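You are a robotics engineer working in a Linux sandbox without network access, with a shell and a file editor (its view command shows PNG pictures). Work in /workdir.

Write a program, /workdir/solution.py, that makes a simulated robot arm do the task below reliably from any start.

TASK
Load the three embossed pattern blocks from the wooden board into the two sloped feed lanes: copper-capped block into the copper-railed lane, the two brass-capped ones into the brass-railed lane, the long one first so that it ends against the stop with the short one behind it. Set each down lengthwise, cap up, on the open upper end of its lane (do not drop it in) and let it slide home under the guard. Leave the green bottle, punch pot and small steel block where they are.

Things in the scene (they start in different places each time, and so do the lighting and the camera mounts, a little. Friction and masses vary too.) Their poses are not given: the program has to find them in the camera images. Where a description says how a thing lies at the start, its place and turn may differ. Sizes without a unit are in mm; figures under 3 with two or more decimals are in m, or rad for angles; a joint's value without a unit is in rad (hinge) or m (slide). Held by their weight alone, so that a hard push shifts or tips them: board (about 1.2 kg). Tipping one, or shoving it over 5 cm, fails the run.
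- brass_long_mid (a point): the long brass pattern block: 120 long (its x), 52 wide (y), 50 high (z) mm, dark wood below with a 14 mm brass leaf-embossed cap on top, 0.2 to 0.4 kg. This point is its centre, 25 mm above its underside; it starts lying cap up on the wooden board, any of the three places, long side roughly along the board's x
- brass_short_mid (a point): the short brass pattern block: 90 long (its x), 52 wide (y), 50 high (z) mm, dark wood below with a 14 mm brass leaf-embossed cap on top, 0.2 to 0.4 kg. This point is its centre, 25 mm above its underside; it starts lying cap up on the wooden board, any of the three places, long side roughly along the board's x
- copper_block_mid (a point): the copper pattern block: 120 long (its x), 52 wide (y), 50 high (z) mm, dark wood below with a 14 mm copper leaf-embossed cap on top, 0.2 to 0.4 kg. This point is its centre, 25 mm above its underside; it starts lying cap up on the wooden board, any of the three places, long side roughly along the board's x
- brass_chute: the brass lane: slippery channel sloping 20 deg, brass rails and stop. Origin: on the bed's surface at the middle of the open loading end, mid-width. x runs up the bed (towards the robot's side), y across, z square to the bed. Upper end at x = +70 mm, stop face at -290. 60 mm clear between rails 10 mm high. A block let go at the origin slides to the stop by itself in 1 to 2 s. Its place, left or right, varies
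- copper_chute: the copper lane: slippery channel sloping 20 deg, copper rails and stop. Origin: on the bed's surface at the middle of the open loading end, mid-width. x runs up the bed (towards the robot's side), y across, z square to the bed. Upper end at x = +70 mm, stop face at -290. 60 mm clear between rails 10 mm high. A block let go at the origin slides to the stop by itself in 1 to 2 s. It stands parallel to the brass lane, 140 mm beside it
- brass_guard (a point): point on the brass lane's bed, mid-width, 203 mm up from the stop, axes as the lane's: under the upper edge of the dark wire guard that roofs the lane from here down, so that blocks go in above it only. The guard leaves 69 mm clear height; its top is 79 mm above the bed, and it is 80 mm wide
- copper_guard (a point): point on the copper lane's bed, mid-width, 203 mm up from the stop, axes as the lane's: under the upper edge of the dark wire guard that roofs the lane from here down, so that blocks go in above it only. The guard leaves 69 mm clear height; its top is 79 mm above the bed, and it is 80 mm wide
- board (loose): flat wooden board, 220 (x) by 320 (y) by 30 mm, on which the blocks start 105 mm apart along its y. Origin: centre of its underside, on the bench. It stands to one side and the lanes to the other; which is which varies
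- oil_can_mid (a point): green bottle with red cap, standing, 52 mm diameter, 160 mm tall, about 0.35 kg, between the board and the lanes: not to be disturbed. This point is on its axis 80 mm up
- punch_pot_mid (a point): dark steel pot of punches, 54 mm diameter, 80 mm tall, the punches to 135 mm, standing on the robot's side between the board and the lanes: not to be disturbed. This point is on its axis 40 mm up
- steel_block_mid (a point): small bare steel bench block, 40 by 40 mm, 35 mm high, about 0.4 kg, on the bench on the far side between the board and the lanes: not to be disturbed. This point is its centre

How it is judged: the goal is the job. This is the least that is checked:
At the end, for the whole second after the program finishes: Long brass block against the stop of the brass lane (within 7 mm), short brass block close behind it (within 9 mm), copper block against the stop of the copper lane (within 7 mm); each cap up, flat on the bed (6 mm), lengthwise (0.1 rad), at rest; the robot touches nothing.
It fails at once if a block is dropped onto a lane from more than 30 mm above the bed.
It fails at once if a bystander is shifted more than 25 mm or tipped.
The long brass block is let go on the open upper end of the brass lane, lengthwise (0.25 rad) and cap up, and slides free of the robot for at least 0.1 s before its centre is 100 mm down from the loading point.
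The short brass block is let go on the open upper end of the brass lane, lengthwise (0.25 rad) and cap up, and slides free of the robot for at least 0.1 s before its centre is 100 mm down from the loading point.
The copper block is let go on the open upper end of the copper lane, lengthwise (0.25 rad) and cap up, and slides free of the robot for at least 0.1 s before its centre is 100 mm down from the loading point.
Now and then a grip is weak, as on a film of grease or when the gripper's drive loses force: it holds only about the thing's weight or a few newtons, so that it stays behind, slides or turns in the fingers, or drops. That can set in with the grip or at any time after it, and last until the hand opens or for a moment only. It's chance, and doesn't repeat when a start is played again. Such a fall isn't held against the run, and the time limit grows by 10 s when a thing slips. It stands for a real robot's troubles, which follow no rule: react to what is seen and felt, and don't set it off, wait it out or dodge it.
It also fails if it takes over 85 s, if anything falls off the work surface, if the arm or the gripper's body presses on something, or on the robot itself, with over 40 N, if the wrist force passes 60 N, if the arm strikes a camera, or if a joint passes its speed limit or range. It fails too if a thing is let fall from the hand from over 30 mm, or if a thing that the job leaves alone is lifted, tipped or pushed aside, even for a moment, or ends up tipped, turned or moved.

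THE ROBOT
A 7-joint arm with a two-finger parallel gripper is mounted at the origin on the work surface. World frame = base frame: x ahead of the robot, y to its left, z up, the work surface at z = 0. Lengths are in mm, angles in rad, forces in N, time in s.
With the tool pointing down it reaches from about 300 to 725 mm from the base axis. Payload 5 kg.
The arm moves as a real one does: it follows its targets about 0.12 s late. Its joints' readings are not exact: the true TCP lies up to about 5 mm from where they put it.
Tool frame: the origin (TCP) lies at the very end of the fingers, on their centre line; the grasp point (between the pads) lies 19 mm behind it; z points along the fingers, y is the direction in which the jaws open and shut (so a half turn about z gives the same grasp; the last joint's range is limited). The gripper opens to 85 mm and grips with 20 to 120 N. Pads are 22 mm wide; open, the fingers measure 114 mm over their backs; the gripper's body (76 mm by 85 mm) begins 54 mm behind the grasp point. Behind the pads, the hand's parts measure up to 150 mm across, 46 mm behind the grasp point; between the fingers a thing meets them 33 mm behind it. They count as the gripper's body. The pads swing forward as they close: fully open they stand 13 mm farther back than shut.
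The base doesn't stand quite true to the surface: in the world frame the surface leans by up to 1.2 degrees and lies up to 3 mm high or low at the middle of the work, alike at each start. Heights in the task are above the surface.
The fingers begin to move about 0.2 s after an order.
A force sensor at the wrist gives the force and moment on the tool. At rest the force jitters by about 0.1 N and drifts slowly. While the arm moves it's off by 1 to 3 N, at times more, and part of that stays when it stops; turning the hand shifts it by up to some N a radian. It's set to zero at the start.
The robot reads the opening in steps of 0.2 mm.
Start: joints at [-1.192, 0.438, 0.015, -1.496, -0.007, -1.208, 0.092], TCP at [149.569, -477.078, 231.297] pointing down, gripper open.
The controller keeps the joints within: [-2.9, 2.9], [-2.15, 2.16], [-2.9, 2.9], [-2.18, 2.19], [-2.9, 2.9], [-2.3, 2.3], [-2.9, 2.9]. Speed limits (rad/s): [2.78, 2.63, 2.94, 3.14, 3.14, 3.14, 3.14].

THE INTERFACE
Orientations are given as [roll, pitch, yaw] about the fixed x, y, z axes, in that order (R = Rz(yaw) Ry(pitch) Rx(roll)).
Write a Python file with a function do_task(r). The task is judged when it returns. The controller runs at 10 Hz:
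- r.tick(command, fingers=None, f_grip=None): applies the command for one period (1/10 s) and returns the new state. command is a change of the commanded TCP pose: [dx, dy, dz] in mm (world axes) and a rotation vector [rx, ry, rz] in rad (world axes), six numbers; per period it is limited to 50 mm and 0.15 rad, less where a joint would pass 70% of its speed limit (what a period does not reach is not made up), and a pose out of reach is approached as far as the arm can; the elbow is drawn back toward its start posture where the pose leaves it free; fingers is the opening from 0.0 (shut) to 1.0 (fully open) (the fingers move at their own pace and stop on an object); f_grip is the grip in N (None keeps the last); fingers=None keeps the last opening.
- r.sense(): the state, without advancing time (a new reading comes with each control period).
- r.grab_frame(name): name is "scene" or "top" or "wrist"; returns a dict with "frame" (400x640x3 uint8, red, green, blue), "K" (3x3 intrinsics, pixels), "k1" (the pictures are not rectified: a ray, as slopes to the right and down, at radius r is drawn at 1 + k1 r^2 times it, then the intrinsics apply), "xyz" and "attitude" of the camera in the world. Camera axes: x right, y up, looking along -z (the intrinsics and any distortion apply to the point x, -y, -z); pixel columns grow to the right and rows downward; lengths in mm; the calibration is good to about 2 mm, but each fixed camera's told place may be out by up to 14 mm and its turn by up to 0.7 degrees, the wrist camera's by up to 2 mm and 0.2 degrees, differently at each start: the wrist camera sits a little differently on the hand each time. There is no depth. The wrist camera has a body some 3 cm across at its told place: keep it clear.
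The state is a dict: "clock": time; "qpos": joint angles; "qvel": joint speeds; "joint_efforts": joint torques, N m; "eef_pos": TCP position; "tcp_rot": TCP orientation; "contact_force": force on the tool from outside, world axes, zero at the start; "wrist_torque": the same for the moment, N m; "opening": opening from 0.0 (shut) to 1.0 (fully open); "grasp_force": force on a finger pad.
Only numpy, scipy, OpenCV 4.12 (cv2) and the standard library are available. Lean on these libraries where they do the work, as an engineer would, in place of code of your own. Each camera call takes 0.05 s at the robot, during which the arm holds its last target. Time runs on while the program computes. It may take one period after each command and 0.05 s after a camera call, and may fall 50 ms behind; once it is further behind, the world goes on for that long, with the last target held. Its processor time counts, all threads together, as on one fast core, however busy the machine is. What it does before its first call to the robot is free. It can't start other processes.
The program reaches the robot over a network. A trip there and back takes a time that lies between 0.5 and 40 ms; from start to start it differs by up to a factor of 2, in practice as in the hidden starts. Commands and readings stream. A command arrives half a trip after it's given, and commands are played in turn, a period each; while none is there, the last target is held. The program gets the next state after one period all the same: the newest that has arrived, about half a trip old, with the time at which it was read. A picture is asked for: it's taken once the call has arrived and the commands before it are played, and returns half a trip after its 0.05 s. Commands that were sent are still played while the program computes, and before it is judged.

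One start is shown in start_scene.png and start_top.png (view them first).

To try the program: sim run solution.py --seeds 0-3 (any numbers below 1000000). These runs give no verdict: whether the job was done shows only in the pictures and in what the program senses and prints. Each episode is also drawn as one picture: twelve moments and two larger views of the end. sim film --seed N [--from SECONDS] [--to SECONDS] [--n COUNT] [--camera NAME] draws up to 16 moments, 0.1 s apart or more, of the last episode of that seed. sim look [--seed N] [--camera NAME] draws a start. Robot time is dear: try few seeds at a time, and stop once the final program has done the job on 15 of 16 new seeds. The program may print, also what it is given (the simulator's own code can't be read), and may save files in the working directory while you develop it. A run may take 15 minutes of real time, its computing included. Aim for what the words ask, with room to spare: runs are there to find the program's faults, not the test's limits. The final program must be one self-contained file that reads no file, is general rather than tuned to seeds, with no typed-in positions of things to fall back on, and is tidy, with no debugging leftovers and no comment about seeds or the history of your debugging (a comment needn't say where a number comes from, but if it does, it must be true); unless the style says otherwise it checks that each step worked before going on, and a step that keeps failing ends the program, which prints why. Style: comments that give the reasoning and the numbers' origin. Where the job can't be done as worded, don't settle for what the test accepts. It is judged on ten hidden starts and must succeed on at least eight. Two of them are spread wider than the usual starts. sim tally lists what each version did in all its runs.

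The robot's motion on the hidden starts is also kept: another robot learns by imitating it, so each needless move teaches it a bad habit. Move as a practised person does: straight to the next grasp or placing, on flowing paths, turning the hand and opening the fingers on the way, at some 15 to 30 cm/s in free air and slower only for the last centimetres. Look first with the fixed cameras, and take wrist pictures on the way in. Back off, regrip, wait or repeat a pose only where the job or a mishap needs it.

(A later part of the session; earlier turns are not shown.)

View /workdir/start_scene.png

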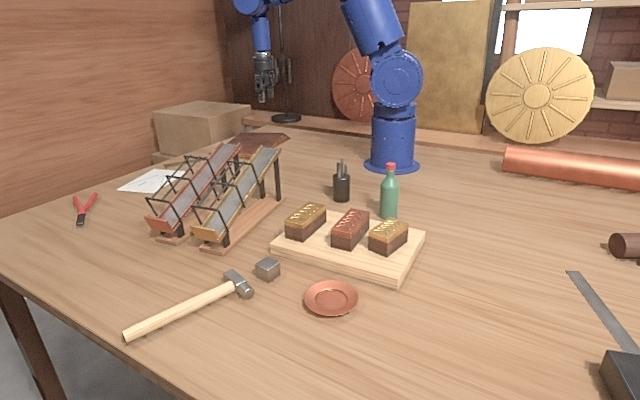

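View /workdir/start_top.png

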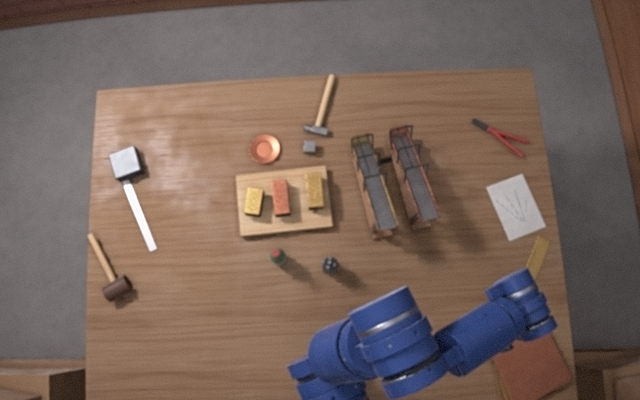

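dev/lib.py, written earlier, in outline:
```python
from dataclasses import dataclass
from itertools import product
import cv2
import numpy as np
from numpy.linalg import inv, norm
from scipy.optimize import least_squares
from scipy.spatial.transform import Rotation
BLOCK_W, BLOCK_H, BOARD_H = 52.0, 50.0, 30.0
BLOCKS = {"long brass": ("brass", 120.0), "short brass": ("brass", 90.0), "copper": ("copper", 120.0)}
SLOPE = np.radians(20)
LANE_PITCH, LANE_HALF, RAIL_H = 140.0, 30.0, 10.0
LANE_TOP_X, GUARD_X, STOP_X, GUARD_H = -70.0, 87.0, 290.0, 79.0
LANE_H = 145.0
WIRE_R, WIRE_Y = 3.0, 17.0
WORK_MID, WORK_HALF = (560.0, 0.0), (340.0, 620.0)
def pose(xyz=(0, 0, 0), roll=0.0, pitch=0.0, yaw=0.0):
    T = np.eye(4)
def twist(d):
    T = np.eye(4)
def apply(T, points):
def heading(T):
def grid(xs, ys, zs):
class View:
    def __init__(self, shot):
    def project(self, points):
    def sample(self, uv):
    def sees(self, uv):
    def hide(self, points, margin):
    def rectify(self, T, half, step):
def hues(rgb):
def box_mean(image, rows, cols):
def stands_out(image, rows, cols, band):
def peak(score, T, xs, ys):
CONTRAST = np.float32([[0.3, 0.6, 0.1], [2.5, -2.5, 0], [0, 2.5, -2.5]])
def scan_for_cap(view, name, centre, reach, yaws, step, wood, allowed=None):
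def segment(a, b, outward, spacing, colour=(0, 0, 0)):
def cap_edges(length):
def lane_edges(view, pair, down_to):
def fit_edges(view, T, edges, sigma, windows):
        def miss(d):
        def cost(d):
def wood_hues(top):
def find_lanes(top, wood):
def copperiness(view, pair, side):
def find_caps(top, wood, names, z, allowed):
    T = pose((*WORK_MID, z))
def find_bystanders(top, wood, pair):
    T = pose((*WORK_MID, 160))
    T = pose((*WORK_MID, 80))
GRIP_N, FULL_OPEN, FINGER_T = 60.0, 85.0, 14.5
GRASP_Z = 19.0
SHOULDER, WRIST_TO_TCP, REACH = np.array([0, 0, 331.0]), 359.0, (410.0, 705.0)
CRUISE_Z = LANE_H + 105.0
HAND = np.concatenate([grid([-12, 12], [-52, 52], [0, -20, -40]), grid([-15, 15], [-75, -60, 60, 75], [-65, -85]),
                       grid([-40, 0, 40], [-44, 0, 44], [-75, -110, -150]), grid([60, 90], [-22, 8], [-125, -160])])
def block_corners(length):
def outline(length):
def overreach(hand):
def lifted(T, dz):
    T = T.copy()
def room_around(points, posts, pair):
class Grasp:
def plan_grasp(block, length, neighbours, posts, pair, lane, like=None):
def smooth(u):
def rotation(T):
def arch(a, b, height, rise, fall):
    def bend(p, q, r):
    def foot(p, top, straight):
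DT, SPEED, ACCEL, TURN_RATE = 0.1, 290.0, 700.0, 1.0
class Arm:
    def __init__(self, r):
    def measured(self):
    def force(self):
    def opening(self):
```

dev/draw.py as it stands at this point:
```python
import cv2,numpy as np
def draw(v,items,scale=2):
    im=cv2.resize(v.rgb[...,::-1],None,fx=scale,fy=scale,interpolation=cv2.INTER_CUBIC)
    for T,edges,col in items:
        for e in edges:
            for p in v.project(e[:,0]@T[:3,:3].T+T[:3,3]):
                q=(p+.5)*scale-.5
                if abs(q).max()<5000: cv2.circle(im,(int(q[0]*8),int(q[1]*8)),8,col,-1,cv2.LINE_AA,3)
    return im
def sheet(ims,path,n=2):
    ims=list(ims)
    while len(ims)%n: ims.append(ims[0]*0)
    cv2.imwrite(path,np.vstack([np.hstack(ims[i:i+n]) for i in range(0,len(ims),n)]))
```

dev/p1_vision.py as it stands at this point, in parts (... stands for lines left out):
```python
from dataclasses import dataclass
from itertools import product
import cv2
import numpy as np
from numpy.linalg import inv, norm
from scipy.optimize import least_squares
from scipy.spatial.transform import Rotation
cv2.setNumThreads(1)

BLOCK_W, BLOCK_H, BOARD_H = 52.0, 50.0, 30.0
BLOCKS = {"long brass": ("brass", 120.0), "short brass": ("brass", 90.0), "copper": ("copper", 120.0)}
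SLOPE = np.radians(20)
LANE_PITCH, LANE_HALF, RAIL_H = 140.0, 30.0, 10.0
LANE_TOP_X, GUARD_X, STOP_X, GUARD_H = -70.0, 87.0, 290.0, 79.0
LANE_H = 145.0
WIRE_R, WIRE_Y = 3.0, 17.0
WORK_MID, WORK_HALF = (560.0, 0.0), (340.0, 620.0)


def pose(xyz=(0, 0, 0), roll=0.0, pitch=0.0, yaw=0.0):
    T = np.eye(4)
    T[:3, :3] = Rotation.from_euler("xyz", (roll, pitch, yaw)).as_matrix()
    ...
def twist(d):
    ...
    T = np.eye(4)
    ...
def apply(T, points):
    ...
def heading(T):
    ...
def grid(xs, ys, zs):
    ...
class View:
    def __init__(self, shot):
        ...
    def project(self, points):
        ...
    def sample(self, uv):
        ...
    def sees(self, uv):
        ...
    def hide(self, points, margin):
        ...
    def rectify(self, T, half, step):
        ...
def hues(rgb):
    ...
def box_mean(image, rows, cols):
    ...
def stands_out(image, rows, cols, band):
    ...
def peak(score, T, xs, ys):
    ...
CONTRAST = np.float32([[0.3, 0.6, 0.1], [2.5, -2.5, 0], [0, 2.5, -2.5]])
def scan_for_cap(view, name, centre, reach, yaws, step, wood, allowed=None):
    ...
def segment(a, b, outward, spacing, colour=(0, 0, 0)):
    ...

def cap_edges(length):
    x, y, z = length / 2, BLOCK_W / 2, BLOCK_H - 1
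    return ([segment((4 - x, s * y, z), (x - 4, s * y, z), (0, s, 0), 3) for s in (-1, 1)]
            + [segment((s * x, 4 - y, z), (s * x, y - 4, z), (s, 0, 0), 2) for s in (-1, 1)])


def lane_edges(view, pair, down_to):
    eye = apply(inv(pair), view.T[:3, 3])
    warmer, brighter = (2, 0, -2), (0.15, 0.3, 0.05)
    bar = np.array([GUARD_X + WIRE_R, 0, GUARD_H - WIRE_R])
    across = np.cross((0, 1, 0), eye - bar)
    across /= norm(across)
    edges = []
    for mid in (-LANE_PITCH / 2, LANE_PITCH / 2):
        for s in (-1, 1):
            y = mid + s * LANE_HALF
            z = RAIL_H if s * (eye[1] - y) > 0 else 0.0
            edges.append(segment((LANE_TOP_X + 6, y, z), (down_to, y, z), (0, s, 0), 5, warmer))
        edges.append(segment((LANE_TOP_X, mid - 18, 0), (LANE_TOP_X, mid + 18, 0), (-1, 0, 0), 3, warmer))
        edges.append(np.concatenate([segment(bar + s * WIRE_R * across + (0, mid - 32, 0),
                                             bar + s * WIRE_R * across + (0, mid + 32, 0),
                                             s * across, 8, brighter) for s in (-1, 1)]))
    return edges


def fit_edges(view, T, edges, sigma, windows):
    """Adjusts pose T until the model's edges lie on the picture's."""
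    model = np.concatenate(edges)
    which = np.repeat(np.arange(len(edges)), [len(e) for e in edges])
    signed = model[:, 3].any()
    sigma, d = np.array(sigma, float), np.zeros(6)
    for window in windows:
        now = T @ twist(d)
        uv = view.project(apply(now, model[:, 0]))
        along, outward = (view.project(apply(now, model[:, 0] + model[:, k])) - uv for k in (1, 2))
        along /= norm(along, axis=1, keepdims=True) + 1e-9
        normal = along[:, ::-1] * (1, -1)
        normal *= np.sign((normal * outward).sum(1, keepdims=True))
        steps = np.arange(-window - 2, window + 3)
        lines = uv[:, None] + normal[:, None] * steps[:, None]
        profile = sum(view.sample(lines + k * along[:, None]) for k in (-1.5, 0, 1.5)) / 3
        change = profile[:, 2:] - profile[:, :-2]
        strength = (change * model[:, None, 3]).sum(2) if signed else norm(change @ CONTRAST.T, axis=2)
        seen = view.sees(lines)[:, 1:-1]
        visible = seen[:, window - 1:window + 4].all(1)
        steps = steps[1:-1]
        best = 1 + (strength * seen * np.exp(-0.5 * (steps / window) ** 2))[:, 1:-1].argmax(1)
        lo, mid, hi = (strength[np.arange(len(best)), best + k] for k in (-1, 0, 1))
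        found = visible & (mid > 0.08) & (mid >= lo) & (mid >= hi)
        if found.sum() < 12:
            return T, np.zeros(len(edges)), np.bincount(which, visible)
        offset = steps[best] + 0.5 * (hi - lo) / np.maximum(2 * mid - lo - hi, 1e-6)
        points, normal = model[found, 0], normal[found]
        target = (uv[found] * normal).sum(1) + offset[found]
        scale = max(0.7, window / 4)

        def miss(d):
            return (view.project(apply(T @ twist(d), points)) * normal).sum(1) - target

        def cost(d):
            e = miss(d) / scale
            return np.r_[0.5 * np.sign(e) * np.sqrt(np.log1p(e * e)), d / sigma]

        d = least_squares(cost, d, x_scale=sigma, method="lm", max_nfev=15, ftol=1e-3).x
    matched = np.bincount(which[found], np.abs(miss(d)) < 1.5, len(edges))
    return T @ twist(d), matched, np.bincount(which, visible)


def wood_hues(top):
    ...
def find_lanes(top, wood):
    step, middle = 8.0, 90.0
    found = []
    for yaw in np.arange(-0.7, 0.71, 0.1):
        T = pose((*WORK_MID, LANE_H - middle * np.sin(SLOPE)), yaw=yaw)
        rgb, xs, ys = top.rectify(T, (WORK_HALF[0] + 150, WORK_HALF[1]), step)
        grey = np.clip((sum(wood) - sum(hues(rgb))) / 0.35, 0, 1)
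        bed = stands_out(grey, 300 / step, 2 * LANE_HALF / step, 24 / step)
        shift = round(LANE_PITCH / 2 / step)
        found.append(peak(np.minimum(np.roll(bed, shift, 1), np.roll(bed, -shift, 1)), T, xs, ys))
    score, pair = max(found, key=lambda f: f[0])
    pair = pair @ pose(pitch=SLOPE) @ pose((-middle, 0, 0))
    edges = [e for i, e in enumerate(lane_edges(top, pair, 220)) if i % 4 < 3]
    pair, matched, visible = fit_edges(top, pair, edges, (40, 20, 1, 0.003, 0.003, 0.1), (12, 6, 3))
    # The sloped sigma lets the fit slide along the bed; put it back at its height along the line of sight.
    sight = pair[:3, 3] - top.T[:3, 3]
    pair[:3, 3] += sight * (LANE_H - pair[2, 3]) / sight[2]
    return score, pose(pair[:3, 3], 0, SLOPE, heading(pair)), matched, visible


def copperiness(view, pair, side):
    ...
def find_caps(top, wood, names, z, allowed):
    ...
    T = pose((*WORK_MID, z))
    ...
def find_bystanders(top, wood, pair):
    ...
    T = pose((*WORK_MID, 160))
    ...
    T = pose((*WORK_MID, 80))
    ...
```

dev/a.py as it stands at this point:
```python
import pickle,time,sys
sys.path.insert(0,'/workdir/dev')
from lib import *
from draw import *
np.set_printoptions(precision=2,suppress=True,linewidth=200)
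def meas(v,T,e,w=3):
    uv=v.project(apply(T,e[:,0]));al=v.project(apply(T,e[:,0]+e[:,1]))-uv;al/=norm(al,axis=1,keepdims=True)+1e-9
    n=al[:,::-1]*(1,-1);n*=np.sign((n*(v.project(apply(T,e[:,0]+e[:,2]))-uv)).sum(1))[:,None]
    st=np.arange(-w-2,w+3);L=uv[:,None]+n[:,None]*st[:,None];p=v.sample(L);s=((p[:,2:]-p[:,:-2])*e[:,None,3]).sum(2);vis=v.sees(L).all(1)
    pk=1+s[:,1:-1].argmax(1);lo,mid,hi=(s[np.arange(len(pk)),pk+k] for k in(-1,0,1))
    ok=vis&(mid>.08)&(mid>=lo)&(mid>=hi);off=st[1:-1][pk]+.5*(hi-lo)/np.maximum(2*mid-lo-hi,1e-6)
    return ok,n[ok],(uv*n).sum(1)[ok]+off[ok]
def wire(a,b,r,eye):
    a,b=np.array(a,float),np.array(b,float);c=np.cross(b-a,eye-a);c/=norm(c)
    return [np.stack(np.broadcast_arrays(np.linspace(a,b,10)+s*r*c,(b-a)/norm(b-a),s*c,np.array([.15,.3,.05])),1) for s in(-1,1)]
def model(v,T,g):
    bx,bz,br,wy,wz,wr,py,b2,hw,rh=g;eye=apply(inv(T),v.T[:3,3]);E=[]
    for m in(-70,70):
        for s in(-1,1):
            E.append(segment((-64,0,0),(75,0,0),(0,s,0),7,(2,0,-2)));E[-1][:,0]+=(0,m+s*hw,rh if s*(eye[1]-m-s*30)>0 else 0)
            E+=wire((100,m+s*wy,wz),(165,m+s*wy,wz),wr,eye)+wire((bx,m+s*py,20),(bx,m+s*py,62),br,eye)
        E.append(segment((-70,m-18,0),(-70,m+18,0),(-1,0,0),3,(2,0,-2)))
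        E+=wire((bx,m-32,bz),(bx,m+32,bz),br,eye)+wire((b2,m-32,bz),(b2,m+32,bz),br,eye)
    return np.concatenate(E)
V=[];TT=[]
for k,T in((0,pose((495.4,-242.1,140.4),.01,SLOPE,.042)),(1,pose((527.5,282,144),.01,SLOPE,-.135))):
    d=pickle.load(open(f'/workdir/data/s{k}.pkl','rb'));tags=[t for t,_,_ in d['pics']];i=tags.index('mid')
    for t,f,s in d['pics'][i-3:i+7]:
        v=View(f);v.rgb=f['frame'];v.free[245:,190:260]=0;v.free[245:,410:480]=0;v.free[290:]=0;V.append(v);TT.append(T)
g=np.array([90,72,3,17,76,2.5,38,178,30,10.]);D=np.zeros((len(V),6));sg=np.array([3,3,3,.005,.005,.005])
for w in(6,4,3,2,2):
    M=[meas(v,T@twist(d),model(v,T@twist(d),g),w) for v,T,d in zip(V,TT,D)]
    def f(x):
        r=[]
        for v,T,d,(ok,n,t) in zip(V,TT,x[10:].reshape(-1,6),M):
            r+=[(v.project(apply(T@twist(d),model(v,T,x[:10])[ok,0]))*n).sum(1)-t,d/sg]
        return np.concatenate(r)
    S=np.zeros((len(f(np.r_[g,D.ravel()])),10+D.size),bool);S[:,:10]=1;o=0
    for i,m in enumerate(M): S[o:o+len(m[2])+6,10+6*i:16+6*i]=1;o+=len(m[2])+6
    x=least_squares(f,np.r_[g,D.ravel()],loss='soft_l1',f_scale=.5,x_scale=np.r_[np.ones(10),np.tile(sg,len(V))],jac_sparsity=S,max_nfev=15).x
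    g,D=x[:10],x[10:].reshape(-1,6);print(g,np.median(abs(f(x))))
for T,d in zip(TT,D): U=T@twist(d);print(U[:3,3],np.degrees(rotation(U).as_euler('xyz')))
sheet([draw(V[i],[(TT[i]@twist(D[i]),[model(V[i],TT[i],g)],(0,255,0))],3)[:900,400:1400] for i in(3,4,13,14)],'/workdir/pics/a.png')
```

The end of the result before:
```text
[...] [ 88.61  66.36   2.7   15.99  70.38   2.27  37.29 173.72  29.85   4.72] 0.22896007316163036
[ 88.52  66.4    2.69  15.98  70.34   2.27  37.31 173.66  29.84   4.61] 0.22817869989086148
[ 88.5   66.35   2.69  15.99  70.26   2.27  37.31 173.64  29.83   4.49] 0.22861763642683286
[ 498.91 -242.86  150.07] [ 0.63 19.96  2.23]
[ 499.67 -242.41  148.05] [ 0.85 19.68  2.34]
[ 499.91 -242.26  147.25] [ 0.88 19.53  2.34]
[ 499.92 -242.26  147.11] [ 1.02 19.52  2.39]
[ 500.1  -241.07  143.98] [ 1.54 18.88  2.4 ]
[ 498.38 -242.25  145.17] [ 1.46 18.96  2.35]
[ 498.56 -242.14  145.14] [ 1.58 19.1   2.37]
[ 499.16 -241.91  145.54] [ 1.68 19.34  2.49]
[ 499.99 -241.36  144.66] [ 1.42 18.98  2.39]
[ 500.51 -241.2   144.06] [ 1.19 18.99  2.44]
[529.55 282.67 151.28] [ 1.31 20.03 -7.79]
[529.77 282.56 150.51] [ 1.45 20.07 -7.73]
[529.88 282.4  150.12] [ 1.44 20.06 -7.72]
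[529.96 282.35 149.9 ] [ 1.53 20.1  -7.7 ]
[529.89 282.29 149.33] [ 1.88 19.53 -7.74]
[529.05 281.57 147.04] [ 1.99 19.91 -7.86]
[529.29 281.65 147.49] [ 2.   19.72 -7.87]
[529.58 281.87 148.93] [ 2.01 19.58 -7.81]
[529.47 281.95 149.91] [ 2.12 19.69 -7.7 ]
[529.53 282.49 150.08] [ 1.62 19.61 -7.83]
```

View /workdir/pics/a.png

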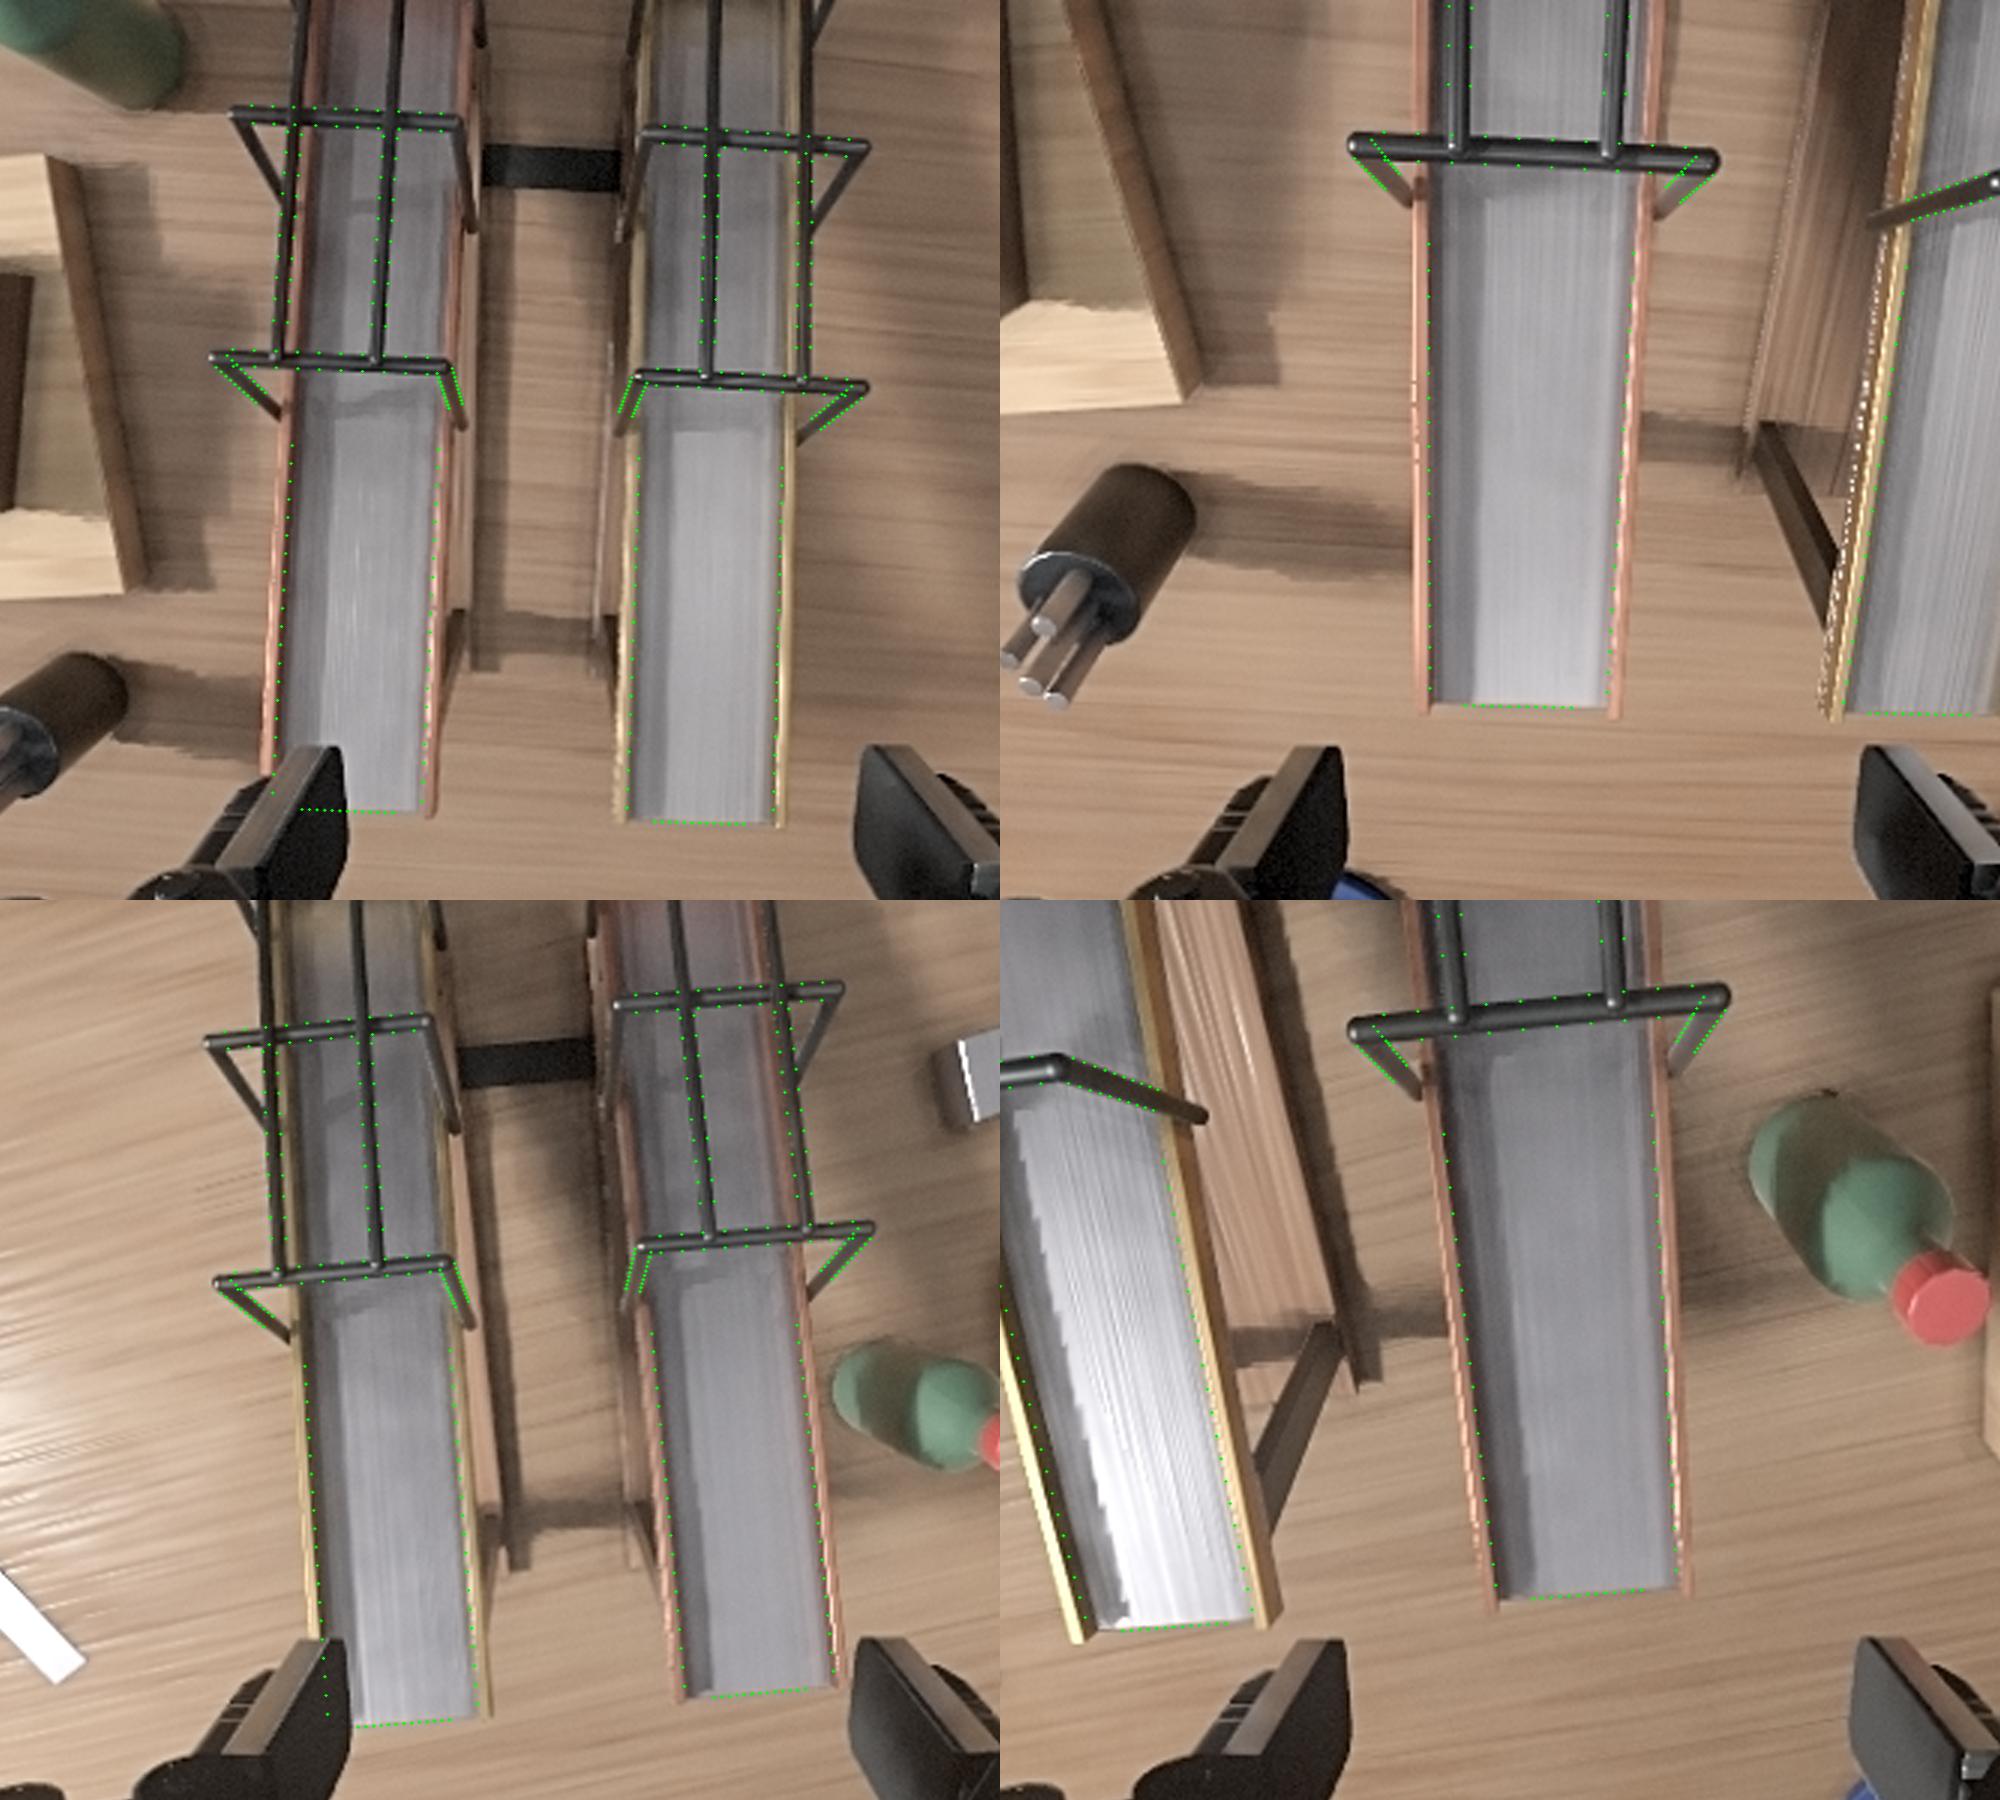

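```bash
cd /workdir; python3 - <<'E'
s=open('dev/p1_vision.py').read()
s=s.replace("LANE_H = 145.0\nWIRE_R, WIRE_Y = 3.0, 17.0","LANE_H = 140.0\nHOOP_X, HOOP_Y, HOOP_Z, HOOP_R = 90.0, 37.3, 72.0, 2.7\nWIRE_Y, WIRE_Z, WIRE_R = 16.0, 76.0, 2.3\nFAR_RAIL_Z = 5.5")
s=s.replace("x, y, z = length / 2, BLOCK_W / 2, BLOCK_H - 1","x, y, z = length / 2 - 0.3, BLOCK_W / 2 - 0.3, BLOCK_H - 0.7")
a=s.index('def lane_edges(');b=s.index('def fit_edges(')
s=s[:a]+'''def bed_edges(view, pair, down_to):
    eye = apply(inv(pair), view.T[:3, 3])
    warmer = (2, 0, -2)
    edges = []
    for mid in (-LANE_PITCH / 2, LANE_PITCH / 2):
        for s in (-1, 1):
            y = mid + s * LANE_HALF
            z = RAIL_H if s * (eye[1] - y) > 0 else FAR_RAIL_Z
            edges.append(segment((LANE_TOP_X + 6, y, z), (down_to, y, z), (0, s, 0), 6, warmer))
        edges.append(segment((LANE_TOP_X, mid - 18, 0), (LANE_TOP_X, mid + 18, 0), (-1, 0, 0), 3, warmer))
    return edges


def guard_edges(view, pair, bars_only=False):
    eye = apply(inv(pair), view.T[:3, 3])
    brighter = (0.15, 0.3, 0.05)
    rods = []
    for mid in (-LANE_PITCH / 2, LANE_PITCH / 2):
        rods.append(((HOOP_X, mid - 32, HOOP_Z), (HOOP_X, mid + 32, HOOP_Z), HOOP_R))
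        for s in () if bars_only else (-1, 1):
            rods.append(((HOOP_X, mid + s * HOOP_Y, 20), (HOOP_X, mid + s * HOOP_Y, 62), HOOP_R))
            rods.append(((HOOP_X + 10, mid + s * WIRE_Y, WIRE_Z), (HOOP_X + 75, mid + s * WIRE_Y, WIRE_Z), WIRE_R))
    edges = []
    for a, b, radius in rods:
        across = np.cross(np.subtract(b, a), eye - a)
        across /= norm(across)
        edges.append(np.concatenate([segment(a + radius * n, b + radius * n, n, 7, brighter) for n in (across, -across)]))
    return edges


'''+s[b:]
s=s.replace("edges = [e for i, e in enumerate(lane_edges(top, pair, 220)) if i % 4 < 3]","edges = bed_edges(top, pair, 220)")
s+='''

def fit_lanes(view, pair, slack):
    """slack: how far off `pair` may be, in mm."""
    sigma = (slack, slack, slack / 2, 0.01, 0.01, slack / 400)
    rough, _, _ = fit_edges(view, pair, bed_edges(view, pair, 160) + guard_edges(view, pair, True), sigma, (slack + 4, 6))
    pair, matched, visible = fit_edges(view, rough, bed_edges(view, rough, 160) + guard_edges(view, rough), sigma, (4, 2))
    return pair, matched, visible


def fit_held(view, hand, held, length):
    def refine(start):
        block, matched, visible = fit_edges(view, hand @ start, cap_edges(length), (3, 2, 2, 0.002, 0.02, 0.01), (4, 2))
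        return inv(hand) @ block, matched, visible
    new, m, n = refine(held)
    if (m >= 0.6 * n)[[0, 1, 3]].all():
        return new, m, n
    return refine(search_held(view, hand, held, length))


def search_held(view, hand, held, length):
    """Tries every slide and pitch that the jaws leave free."""
    tones = cv2.transform(view.image, CONTRAST)
    slopes = [np.sqrt(cv2.transform(cv2.Sobel(tones, -1, dx, 1 - dx, scale=0.25) ** 2, np.ones((1, 3)))) for dx in (1, 0)]
    across, along = (np.tanh(cv2.dilate(np.maximum(a - b, 0), np.ones((3, 3))) / 0.3) * view.free for a, b in (slopes, slopes[::-1]))
    left, right, _, front = (e[:, 0] for e in cap_edges(length))
    parts = ((left[-16::2], across), (right[-16::2], across), (front[::2], along))
    pivot = apply(inv(held), (0, 0, -19))
    slides = grid(np.arange(-30, 31, 1.5), [0], np.arange(-27, 7, 3))
    best = (-1, held)
    for pitch in np.radians(np.arange(-40, 41, 4)):
        turn = twist((*pivot, 0, pitch, 0)) @ twist((*-pivot, 0, 0, 0))
        scores = []
        for points, strength in parts:
            uv = view.project(apply(hand @ held, apply(turn, points) + slides[:, None]))
            scores.append(cv2.remap(strength, uv.astype(np.float32), None, cv2.INTER_LINEAR).mean(1))
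        score = np.prod(scores, 0) ** (1 / 3) - 0.1 * abs(pitch) - 0.002 * norm(slides, axis=1)
        if score.max() > best[0]:
            best = (score.max(), held @ twist((*slides[score.argmax()], 0, 0, 0)) @ turn)
    return best[1]


def hide_hand(view, hand, opening):
    half = opening / 2
    for s in (-1, 1):
        view.hide(apply(hand, grid([-11, 11], [s * (half + 2), s * (half + 13)], [-2, -45])), 2)
        view.hide(apply(hand, np.r_[grid([-16, 16], [s * (half + 1), s * (half + 14)], [-45]), grid([-14, 14], [s * (half + 34)], [-55]),
                                    grid([-20, 20], [s * 12, s * 75], [-85])]), 2)
    view.free[328:] = 0
'''
open('dev/p1_vision.py','w').write(s)
E
cat dev/p1_vision.py dev/p2_plan.py dev/p3_task.py > dev/lib.py
cat > dev/a.py <<'E'
import pickle,sys,time
sys.path.insert(0,'/workdir/dev')
from lib import *
from draw import *
np.set_printoptions(precision=1,suppress=True,linewidth=200)
rng=np.random.default_rng(0);ims=[]
def show(T): return np.r_[T[:3,3],np.degrees(rotation(T).as_euler('xyz'))]
for r in (0,1):
    R=pickle.load(open(f'/workdir/data/r{r}.pkl','rb'));s=R['ticks'][0][2];mount=inv(pose(s['eef_pos'],*s['tcp_rot']))@View(R['shots'][1][2]).T
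    for k,j,name,T,*_ in R['dbg']:
        f=R['shots'][j][2];v=View(f);v.rgb=f['frame'].copy();hand=v.T@inv(mount);hide_hand(v,hand,72 if k=='block' else 51)
        if k=='block':
            U,m,n=fit_edges(v,T,cap_edges(BLOCKS[name][1]),(5,5,5,.002,.002,.05),(6,3));print(j,name,show(U),m,n)
            if j==3: v.rgb[v.free==0,2]=255;ims.append(draw(v,[],1))
        if k=='held':
            t=time.process_time();H,m,n=fit_held(v,hand,T,BLOCKS[name][1]);t=time.process_time()-t
            P=T@twist((rng.uniform(-15,15),0,rng.uniform(-4,15),0,rng.uniform(-.3,.3),0));t2=time.process_time();H2,m2,n2=fit_held(v,hand,P,BLOCKS[name][1])
            print(j,'held',show(inv(T)@H),m,n,'%.3f'%t,'|',show(inv(T)@H2),m2,'%.3f'%(time.process_time()-t2))
            if j==4: v.rgb[v.free==0,2]=255;ims.append(draw(v,[],1))
            held=T;nm=name
        if k=='lanes':
            v.hide(apply(hand@held,block_corners(BLOCKS[nm][1])),6)
            for _ in range(2):
                P=pose(T[:3,3]+rng.uniform(-10,10,3)*(1,1,.5)-(0,0,4),0,SLOPE,heading(T)+rng.uniform(-.02,.02));t=time.process_time()
                U,m,n=fit_lanes(v,P,12);print(j,'   lanes',show(U),m.sum(),n.sum(),'%.3f'%(time.process_time()-t))
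sheet(ims,'/workdir/pics/a.png')
E
OMP_NUM_THREADS=1 python3 dev/a.py
```

View /workdir/pics/a.png

```text
2 copper [ 497.3 -122.4   24.3   -0.    -0.     2.4] [34. 36. 18. 20.] [38. 38. 22. 22.]
2 long brass [ 488.5 -250.8   20.4   -0.     0.     9.1] [38. 37. 22. 22.] [38. 38. 22. 22.]
2 short brass [467.5 -32.1  21.1   0.   -0.    2.3] [28. 26. 22. 21.] [28. 28. 22. 22.]
3 copper [ 497.  -122.3   22.8    0.     0.     3.2] [34. 29. 20. 22.] [38. 38. 22. 22.]
4 held [ 0.5 -0.5 -1.5  0.   0.6  0.1] [15. 11.  0. 22.] [16. 13.  0. 22.] 0.026 | [ 5.2 -0.5 -3.9 -0.  -3.4  0.1] [11. 14.  0. 22.] 0.103
5    lanes [526.3 281.9 146.3   1.   19.8  -7.8] 159.0 227.0 0.038
5    lanes [526.3 281.9 146.3   1.   19.8  -7.7] 155.0 227.0 0.040
5 held [ 2.2 -0.  -1.  -0.  -0.7 -0. ] [15. 11.  0. 16.] [18. 14.  0. 22.] 0.078 | [ 7.5 -0.5 -5.  -0.  -7.9  0.3] [ 8. 10.  0. 15.] 0.064
6    lanes [526.7 282.5 145.3   1.3  19.7  -7.8] 188.0 261.0 0.048
6    lanes [526.6 282.5 145.3   1.2  19.7  -7.8] 187.0 261.0 0.035
6 held [ 0.5  0.1 -0.2  0.  -0.1 -0.2] [15. 13.  0. 22.] [16. 13.  0. 22.] 0.015 | [-1.4 -0.1  2.4  0.   3.9  0.2] [11. 12.  0. 22.] 0.070
7 long brass [ 487.4 -251.    23.4   -0.    -0.     9.1] [21. 38.  5. 15.] [22. 38.  5. 22.]
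7 short brass [466.6 -35.3  24.3   0.   -0.    2.6] [13. 27.  0. 22.] [13. 27.  0. 22.]
8 long brass [ 486.6 -252.7   20.    -0.    -0.     9.1] [34. 35. 22. 22.] [38. 38. 22. 22.]
9 held [ 0.4 -0.5  0.   0.   0.1 -0.1] [15. 12.  0. 22.] [15. 15.  0. 22.] 0.015 | [-4.1 -0.2  6.6 -0.   8.5 -0.2] [11. 15.  0. 22.] 0.077
10    lanes [526.7 282.6 146.    1.3  20.   -7.7] 197.0 261.0 0.037
10    lanes [526.7 282.5 146.1   1.2  20.   -7.7] 166.0 260.0 0.040
10 held [ 0.7 -0.6  0.   0.  -0.1 -0.1] [15. 14.  0. 16.] [15. 15.  0. 22.] 0.014 | [-5.9 -0.3  9.1 -0.  10.6 -0.2] [10. 14.  0.  5.] 0.074
11    lanes [527.  282.8 144.6   1.   20.1  -7.9] 165.0 258.0 0.037
11    lanes [527.  282.8 144.4   1.   20.   -7.8] 157.0 258.0 0.039
11 held [-0.   0.3  2.9  0.  -0.6 -0.2] [11. 13.  0. 22.] [15. 15.  0. 22.] 0.014 | [-3.9  0.1  7.3  0.   7.1  0.1] [ 9. 10.  0. 21.] 0.075
12 short brass [466.9 -34.2  23.4  -0.    0.    2. ] [13. 28.  9. 22.] [13. 28.  9. 22.]
13 short brass [466.8 -35.1  21.    0.   -0.    2.1] [27. 28. 15. 22.] [28. 28. 22. 22.]
14 held [-0.4 -0.4 -0.4  0.   0.  -0. ] [ 4.  4.  0. 22.] [ 4.  4.  0. 22.] 0.016 | [26.1  0.3  2.3  0.   8.8  0.2] [ 4.  5.  0. 22.] 0.063
15    lanes [526.9 282.7 145.3   1.2  19.8  -7.8] 225.0 286.0 0.046
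15    lanes [526.9 282.7 145.3   1.2  19.8  -7.7] 227.0 286.0 0.036
15 held [-0.2 -0.1  0.4  0.  -0.  -0.1] [ 5.  0.  0. 22.] [ 5.  4.  0. 22.] 0.071 | [ 0.7  0.6  2.5  0.  -1.1 -0.1] [ 5.  4.  0. 22.] 0.057
16    lanes [527.1 282.5 143.8   0.8  20.   -7.9] 150.0 256.0 0.041
16    lanes [527.1 282.5 143.9   0.8  20.   -7.9] 153.0 256.0 0.044
16 held [-0.   0.5  2.  -0.  -0.3 -0.1] [ 3.  4.  0. 22.] [ 5.  4.  0. 22.] 0.018 | [-16.5   0.2  23.1   0.1  27.7   0.2] [ 3.  3.  0. 22.] 0.074
2 long brass [575.1  53.4  29.8  -0.    0.   -9.7] [38. 36. 16. 22.] [38. 38. 19. 22.]
2 copper [554.8 160.5  31.   -0.   -0.  -12.2] [34. 37.  1. 17.] [37. 38.  1. 22.]
2 short brass [565.6 255.2  26.3  -0.    0.   -4.1] [28. 14. 22. 21.] [28. 28. 22. 22.]
3 long brass [572.7  52.9  27.7  -0.    0.   -9.9] [33. 38. 20. 15.] [38. 38. 22. 22.]
4 held [ 5.2 -0.1  0.2 -0.  -3.5  0.1] [14. 10.  0. 21.] [18. 14.  0. 22.] 0.103 | [-1.4  0.2  6.1 -0.   4.9 -0.1] [12. 13.  0. 21.] 0.072
5    lanes [ 497.2 -241.8  140.9    1.    19.3    2.4] 183.0 255.0 0.045
5    lanes [ 496.1 -242.9  134.5    0.5   19.8    2. ] 121.0 256.0 0.058
5 held [ 1.4  0.2  2.4 -0.  -0.3 -0.1] [15. 10.  0. 22.] [15. 13.  0. 22.] 0.015 | [16.   0.4 -2.4  0.1 -9.4 -0.4] [11. 11.  0. 12.] 0.065
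6    lanes [ 495.7 -242.7  142.6    1.2   19.9    2.4] 164.0 230.0 0.038
6    lanes [ 495.8 -242.7  142.5    1.1   19.9    2.4] 166.0 230.0 0.039
6 held [ 1.4  0.3  2.8 -0.  -0.5 -0. ] [15. 13.  0. 22.] [15. 13.  0. 22.] 0.017 | [ 0.3  0.3  4.9 -0.   2.5 -0.1] [12. 10.  0. 22.] 0.072
7 short brass [565.3 261.3  30.2   0.    0.   -5.3] [28. 21. 12. 22.] [28. 28. 12. 22.]
7 copper [552.9 160.7  28.5   0.    0.  -12.1] [38. 30. 22. 18.] [38. 38. 22. 22.]
8 short brass [564.6 258.2  27.3   0.    0.   -5. ] [ 4. 28. 20. 18.] [28. 28. 22. 22.]
9 held [ 0.5 -0.2  0.5  0.  -0.  -0.2] [ 8.  8.  0. 21.] [ 9.  8.  0. 22.] 0.014 | [ 0.  -0.2  1.8 -0.   2.3 -0.2] [ 9.  9.  0. 22.] 0.068
10    lanes [ 497.1 -241.9  140.9    1.    19.3    2.4] 195.0 266.0 0.037
10    lanes [ 497.1 -241.9  140.9    0.9   19.3    2.4] 201.0 266.0 0.037
10 held [ 0.9  0.2  1.1 -0.  -0.2 -0.4] [10.  8.  0. 18.] [11.  8.  0. 22.] 0.013 | [ 18.   -0.2  -4.9   0.  -16.7  -0.1] [ 5.  6.  0. 19.] 0.058
11    lanes [ 495.9 -242.8  142.2    1.1   19.7    2.4] 157.0 236.0 0.035
11    lanes [ 495.9 -242.7  142.2    1.    19.7    2.4] 175.0 236.0 0.036
11 held [ 1.   0.2  1.1 -0.  -0.3 -0.3] [10.  8.  0. 18.] [11.  8.  0. 22.] 0.013 | [ 22.3   0.1  -4.3   0.1 -20.7  -0.3] [ 5.  6.  6. 20.] 0.059
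12 copper [553.1 162.1  21.3  -0.    0.  -13. ] [35. 35.  0. 18.] [38. 38.  1. 22.]
13 copper [548.6 159.7  20.2   0.    0.  -12.2] [36. 37. 22.  0.] [38. 38. 22. 22.]
14 held [ -1.1   0.1 -15.6  -0.    0.1  -0.2] [19. 10.  0. 20.] [21. 14.  0. 22.] 0.062 | [ -5.8  -0.2 -13.2  -0.    6.6  -0.4] [16. 12.  0. 22.] 0.060
15    lanes [ 496.6 -244.2  135.2   -0.6   20.6    1.9] 117.0 240.0 0.036
15    lanes [ 496.6 -244.1  135.3   -0.5   20.6    1.9] 115.0 239.0 0.036
15 held [ 31.7  -0.1  13.1  -0.  -32.    0. ] [6. 1. 0. 4.] [23. 13.  0. 22.] 0.061 | [ 27.5  -0.   20.3   0.  -20.2  -0. ] [0. 0. 0. 0.] 0.058
16    lanes [ 496.9 -241.9  140.1    1.    19.9    2.4] 145.0 242.0 0.048
16    lanes [ 496.9 -241.9  140.1    1.2   20.     2.5] 141.0 241.0 0.046
16 held [26.4  0.  -6.1  0.   0.3  0.3] [22.  0.  0.  5.] [27. 22.  0. 22.] 0.065 | [33.3  0.2 -3.6 -0.   7.  -0.1] [16.  0.  4. 18.] 0.074
```

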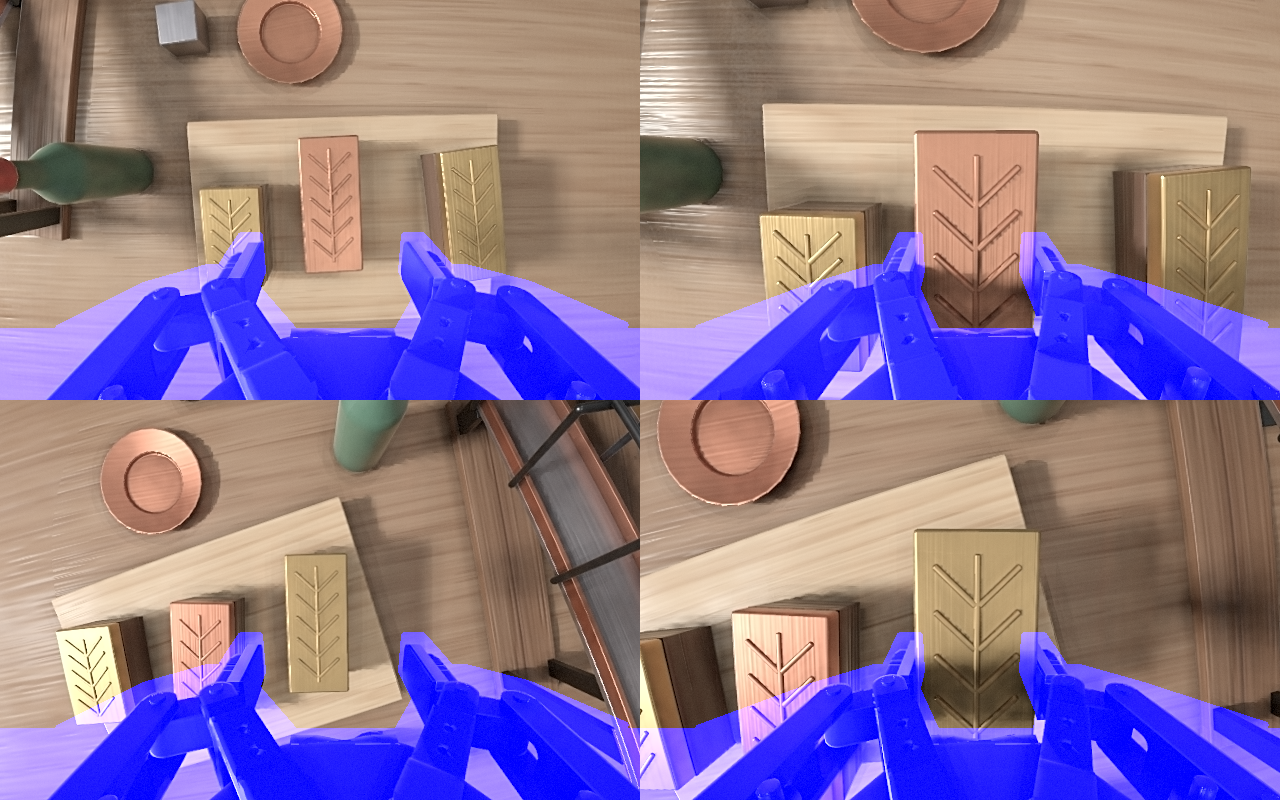

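```bash
cd /workdir; python3 - <<'E'
s=open('dev/p1_vision.py').read()
a=s.index('def hide_hand(')
s=s[:a]+'''def hide_hand(view, hand, opening):
    half = opening / 2
    for s in (-1, 1):
        view.hide(apply(hand, grid([-11, 11], [s * (half + 1), s * (half + 12)], [-5, -45])), 2)
        view.hide(apply(hand, np.r_[grid([-11, 11], [s * (half + 1), s * (half + 14)], [-45]), grid([-6, 6], [s * (half + 30)], [-50]),
                                    grid([-8, 8], [s * 16, s * 70], [-85])]), 2)
    view.free[328:] = 0
'''
s=s.replace("parts = ((left[-16::2], across), (right[-16::2], across), (front[::2], along))","parts = ((left[-24::2], across), (right[-24::2], across), (front[::2], along))")
s=s.replace("def fit_held(view, hand, held, length):\n","def fit_held(view, hand, held, length):\n    view.free[300:] = 0\n")
open('dev/p1_vision.py','w').write(s)
s=open('dev/a.py').read()
s=s.replace(";hide_hand(v,hand,72 if k=='block' else 51)","\n        if k!='held': hide_hand(v,hand,72 if k=='block' else 51)")
open('dev/a.py','w').write(s)
E
cat dev/p1_vision.py dev/p2_plan.py dev/p3_task.py > dev/lib.py;OMP_NUM_THREADS=1 python3 dev/a.py | grep held
```

```text
4 held [ 2.  -0.4 -1.6 -0.   0.4 -0.1] [22. 10.  0. 22.] [24. 24.  0. 22.] 0.205 | [ 1.8 -0.3 -1.4 -0.   0.6 -0.1] [22. 12.  0. 22.] 0.114
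5 held [ 1.7  0.2 -2.2 -0.   0.1  0.2] [11. 23.  0. 16.] [24. 24.  0. 22.] 0.123 | [ 0.8  0.  -0.8  0.  -0.5 -0.1] [16. 23.  0. 13.] 0.094
6 held [ 1.5 -0.1 -0.1 -0.   0.1  0.1] [17. 22.  0. 22.] [24. 24.  0. 22.] 0.112 | [-1.  -0.2  1.4  0.   3.5  0.3] [13. 19.  0. 22.] 0.131
9 held [ 0.3 -0.3  0.3  0.   0.1 -0.2] [25. 20.  0. 22.] [25. 25.  0. 22.] 0.019 | [ 1.2 -0.3  0.5 -0.   0.5 -0.2] [25. 18.  0. 22.] 0.092
10 held [ 0.3 -0.3  0.7  0.   0.4 -0.4] [21. 15.  0. 16.] [25. 25.  0. 22.] 0.017 | [-1.   0.1  3.8 -0.   2.3 -0.1] [20. 19.  0.  7.] 0.097
11 held [ 0.2  0.1  2.7  0.  -0.8  0.1] [19. 19.  0. 17.] [24. 24.  0. 22.] 0.021 | [ 1.1  0.1  3.  -0.  -1.   0.2] [21. 23.  0. 20.] 0.113
14 held [-0.   0.2  1.6 -0.  -0.4  0.1] [14. 14.  0. 22.] [14. 14.  0. 22.] 0.022 | [ 2.4  0.1  0.5 -0.  -3.1  0.2] [14. 10.  0. 22.] 0.119
15 held [ 0.   0.3  1.9 -0.  -0.3 -0. ] [11.  9.  0. 22.] [14. 14.  0. 22.] 0.021 | [-2.3  0.2  2.7 -0.   2.4 -0.1] [10.  9.  0. 22.] 0.117
16 held [ 0.1  0.2  2.1 -0.  -0.4 -0.1] [11. 10.  0. 22.] [14. 14.  0. 22.] 0.019 | [ 7.2  0.1  1.2  0.  -8.1 -0.1] [10. 13.  0. 18.] 0.117
4 held [ 1.3  0.   2.  -0.  -0.2 -0. ] [22. 22.  0. 22.] [24. 24.  0. 22.] 0.023 | [ 2.1  0.   2.4 -0.   0.3 -0. ] [23. 21.  0. 21.] 0.112
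5 held [ 1.2  0.2  2.6 -0.  -0.2 -0. ] [21. 19.  0. 22.] [23. 23.  0. 22.] 0.017 | [ 4.7  0.2  1.   0.  -4.3 -0.1] [18. 21.  0. 22.] 0.100
6 held [ 1.5  0.3  2.8 -0.  -0.5  0. ] [19. 23.  0. 22.] [23. 23.  0. 22.] 0.019 | [0.5 0.2 4.3 0.  2.3 0.1] [17. 20.  0. 22.] 0.108
9 held [ 0.6 -0.2  0.3  0.  -0.1 -0.2] [18. 19.  0. 22.] [18. 19.  0. 22.] 0.015 | [ 3.3 -0.2 -0.   0.  -1.5 -0.2] [19. 19.  0. 22.] 0.109
10 held [ 0.7  0.1  1.4 -0.  -0.  -0.3] [18. 16.  0. 17.] [18. 18.  0. 22.] 0.017 | [ 5.9  0.1  0.1  0.  -4.4 -0.2] [14. 15.  0. 20.] 0.099
11 held [ 0.8  0.1  1.3 -0.  -0.1 -0.2] [17. 17.  0. 18.] [18. 18.  0. 22.] 0.020 | [ 8.9  0.2 -0.4  0.  -7.6 -0.4] [11. 15.  0. 21.] 0.109
14 held [ -4.2  -0.1 -13.7  -0.    4.2  -0.3] [23. 19.  0. 22.] [25. 25.  0. 22.] 0.125 | [ -4.5  -0.1 -14.   -0.    2.9  -0.2] [18. 18.  0.  7.] 0.117
15 held [ 4.1 -0.   0.3  0.  -4.  -0. ] [0. 0. 0. 0.] [24. 24.  0. 22.] 0.089 | [ 27.5  -0.   20.3   0.  -20.2  -0. ] [0. 0. 0. 0.] 0.093
16 held [  3.   -1.4 -10.9   0.    0.3   0.2] [19.  2.  0.  0.] [26. 26.  0. 22.] 0.115 | [31.   0.2 -3.5 -0.1 10.6 -0.5] [21.  0.  0. 17.] 0.118
```

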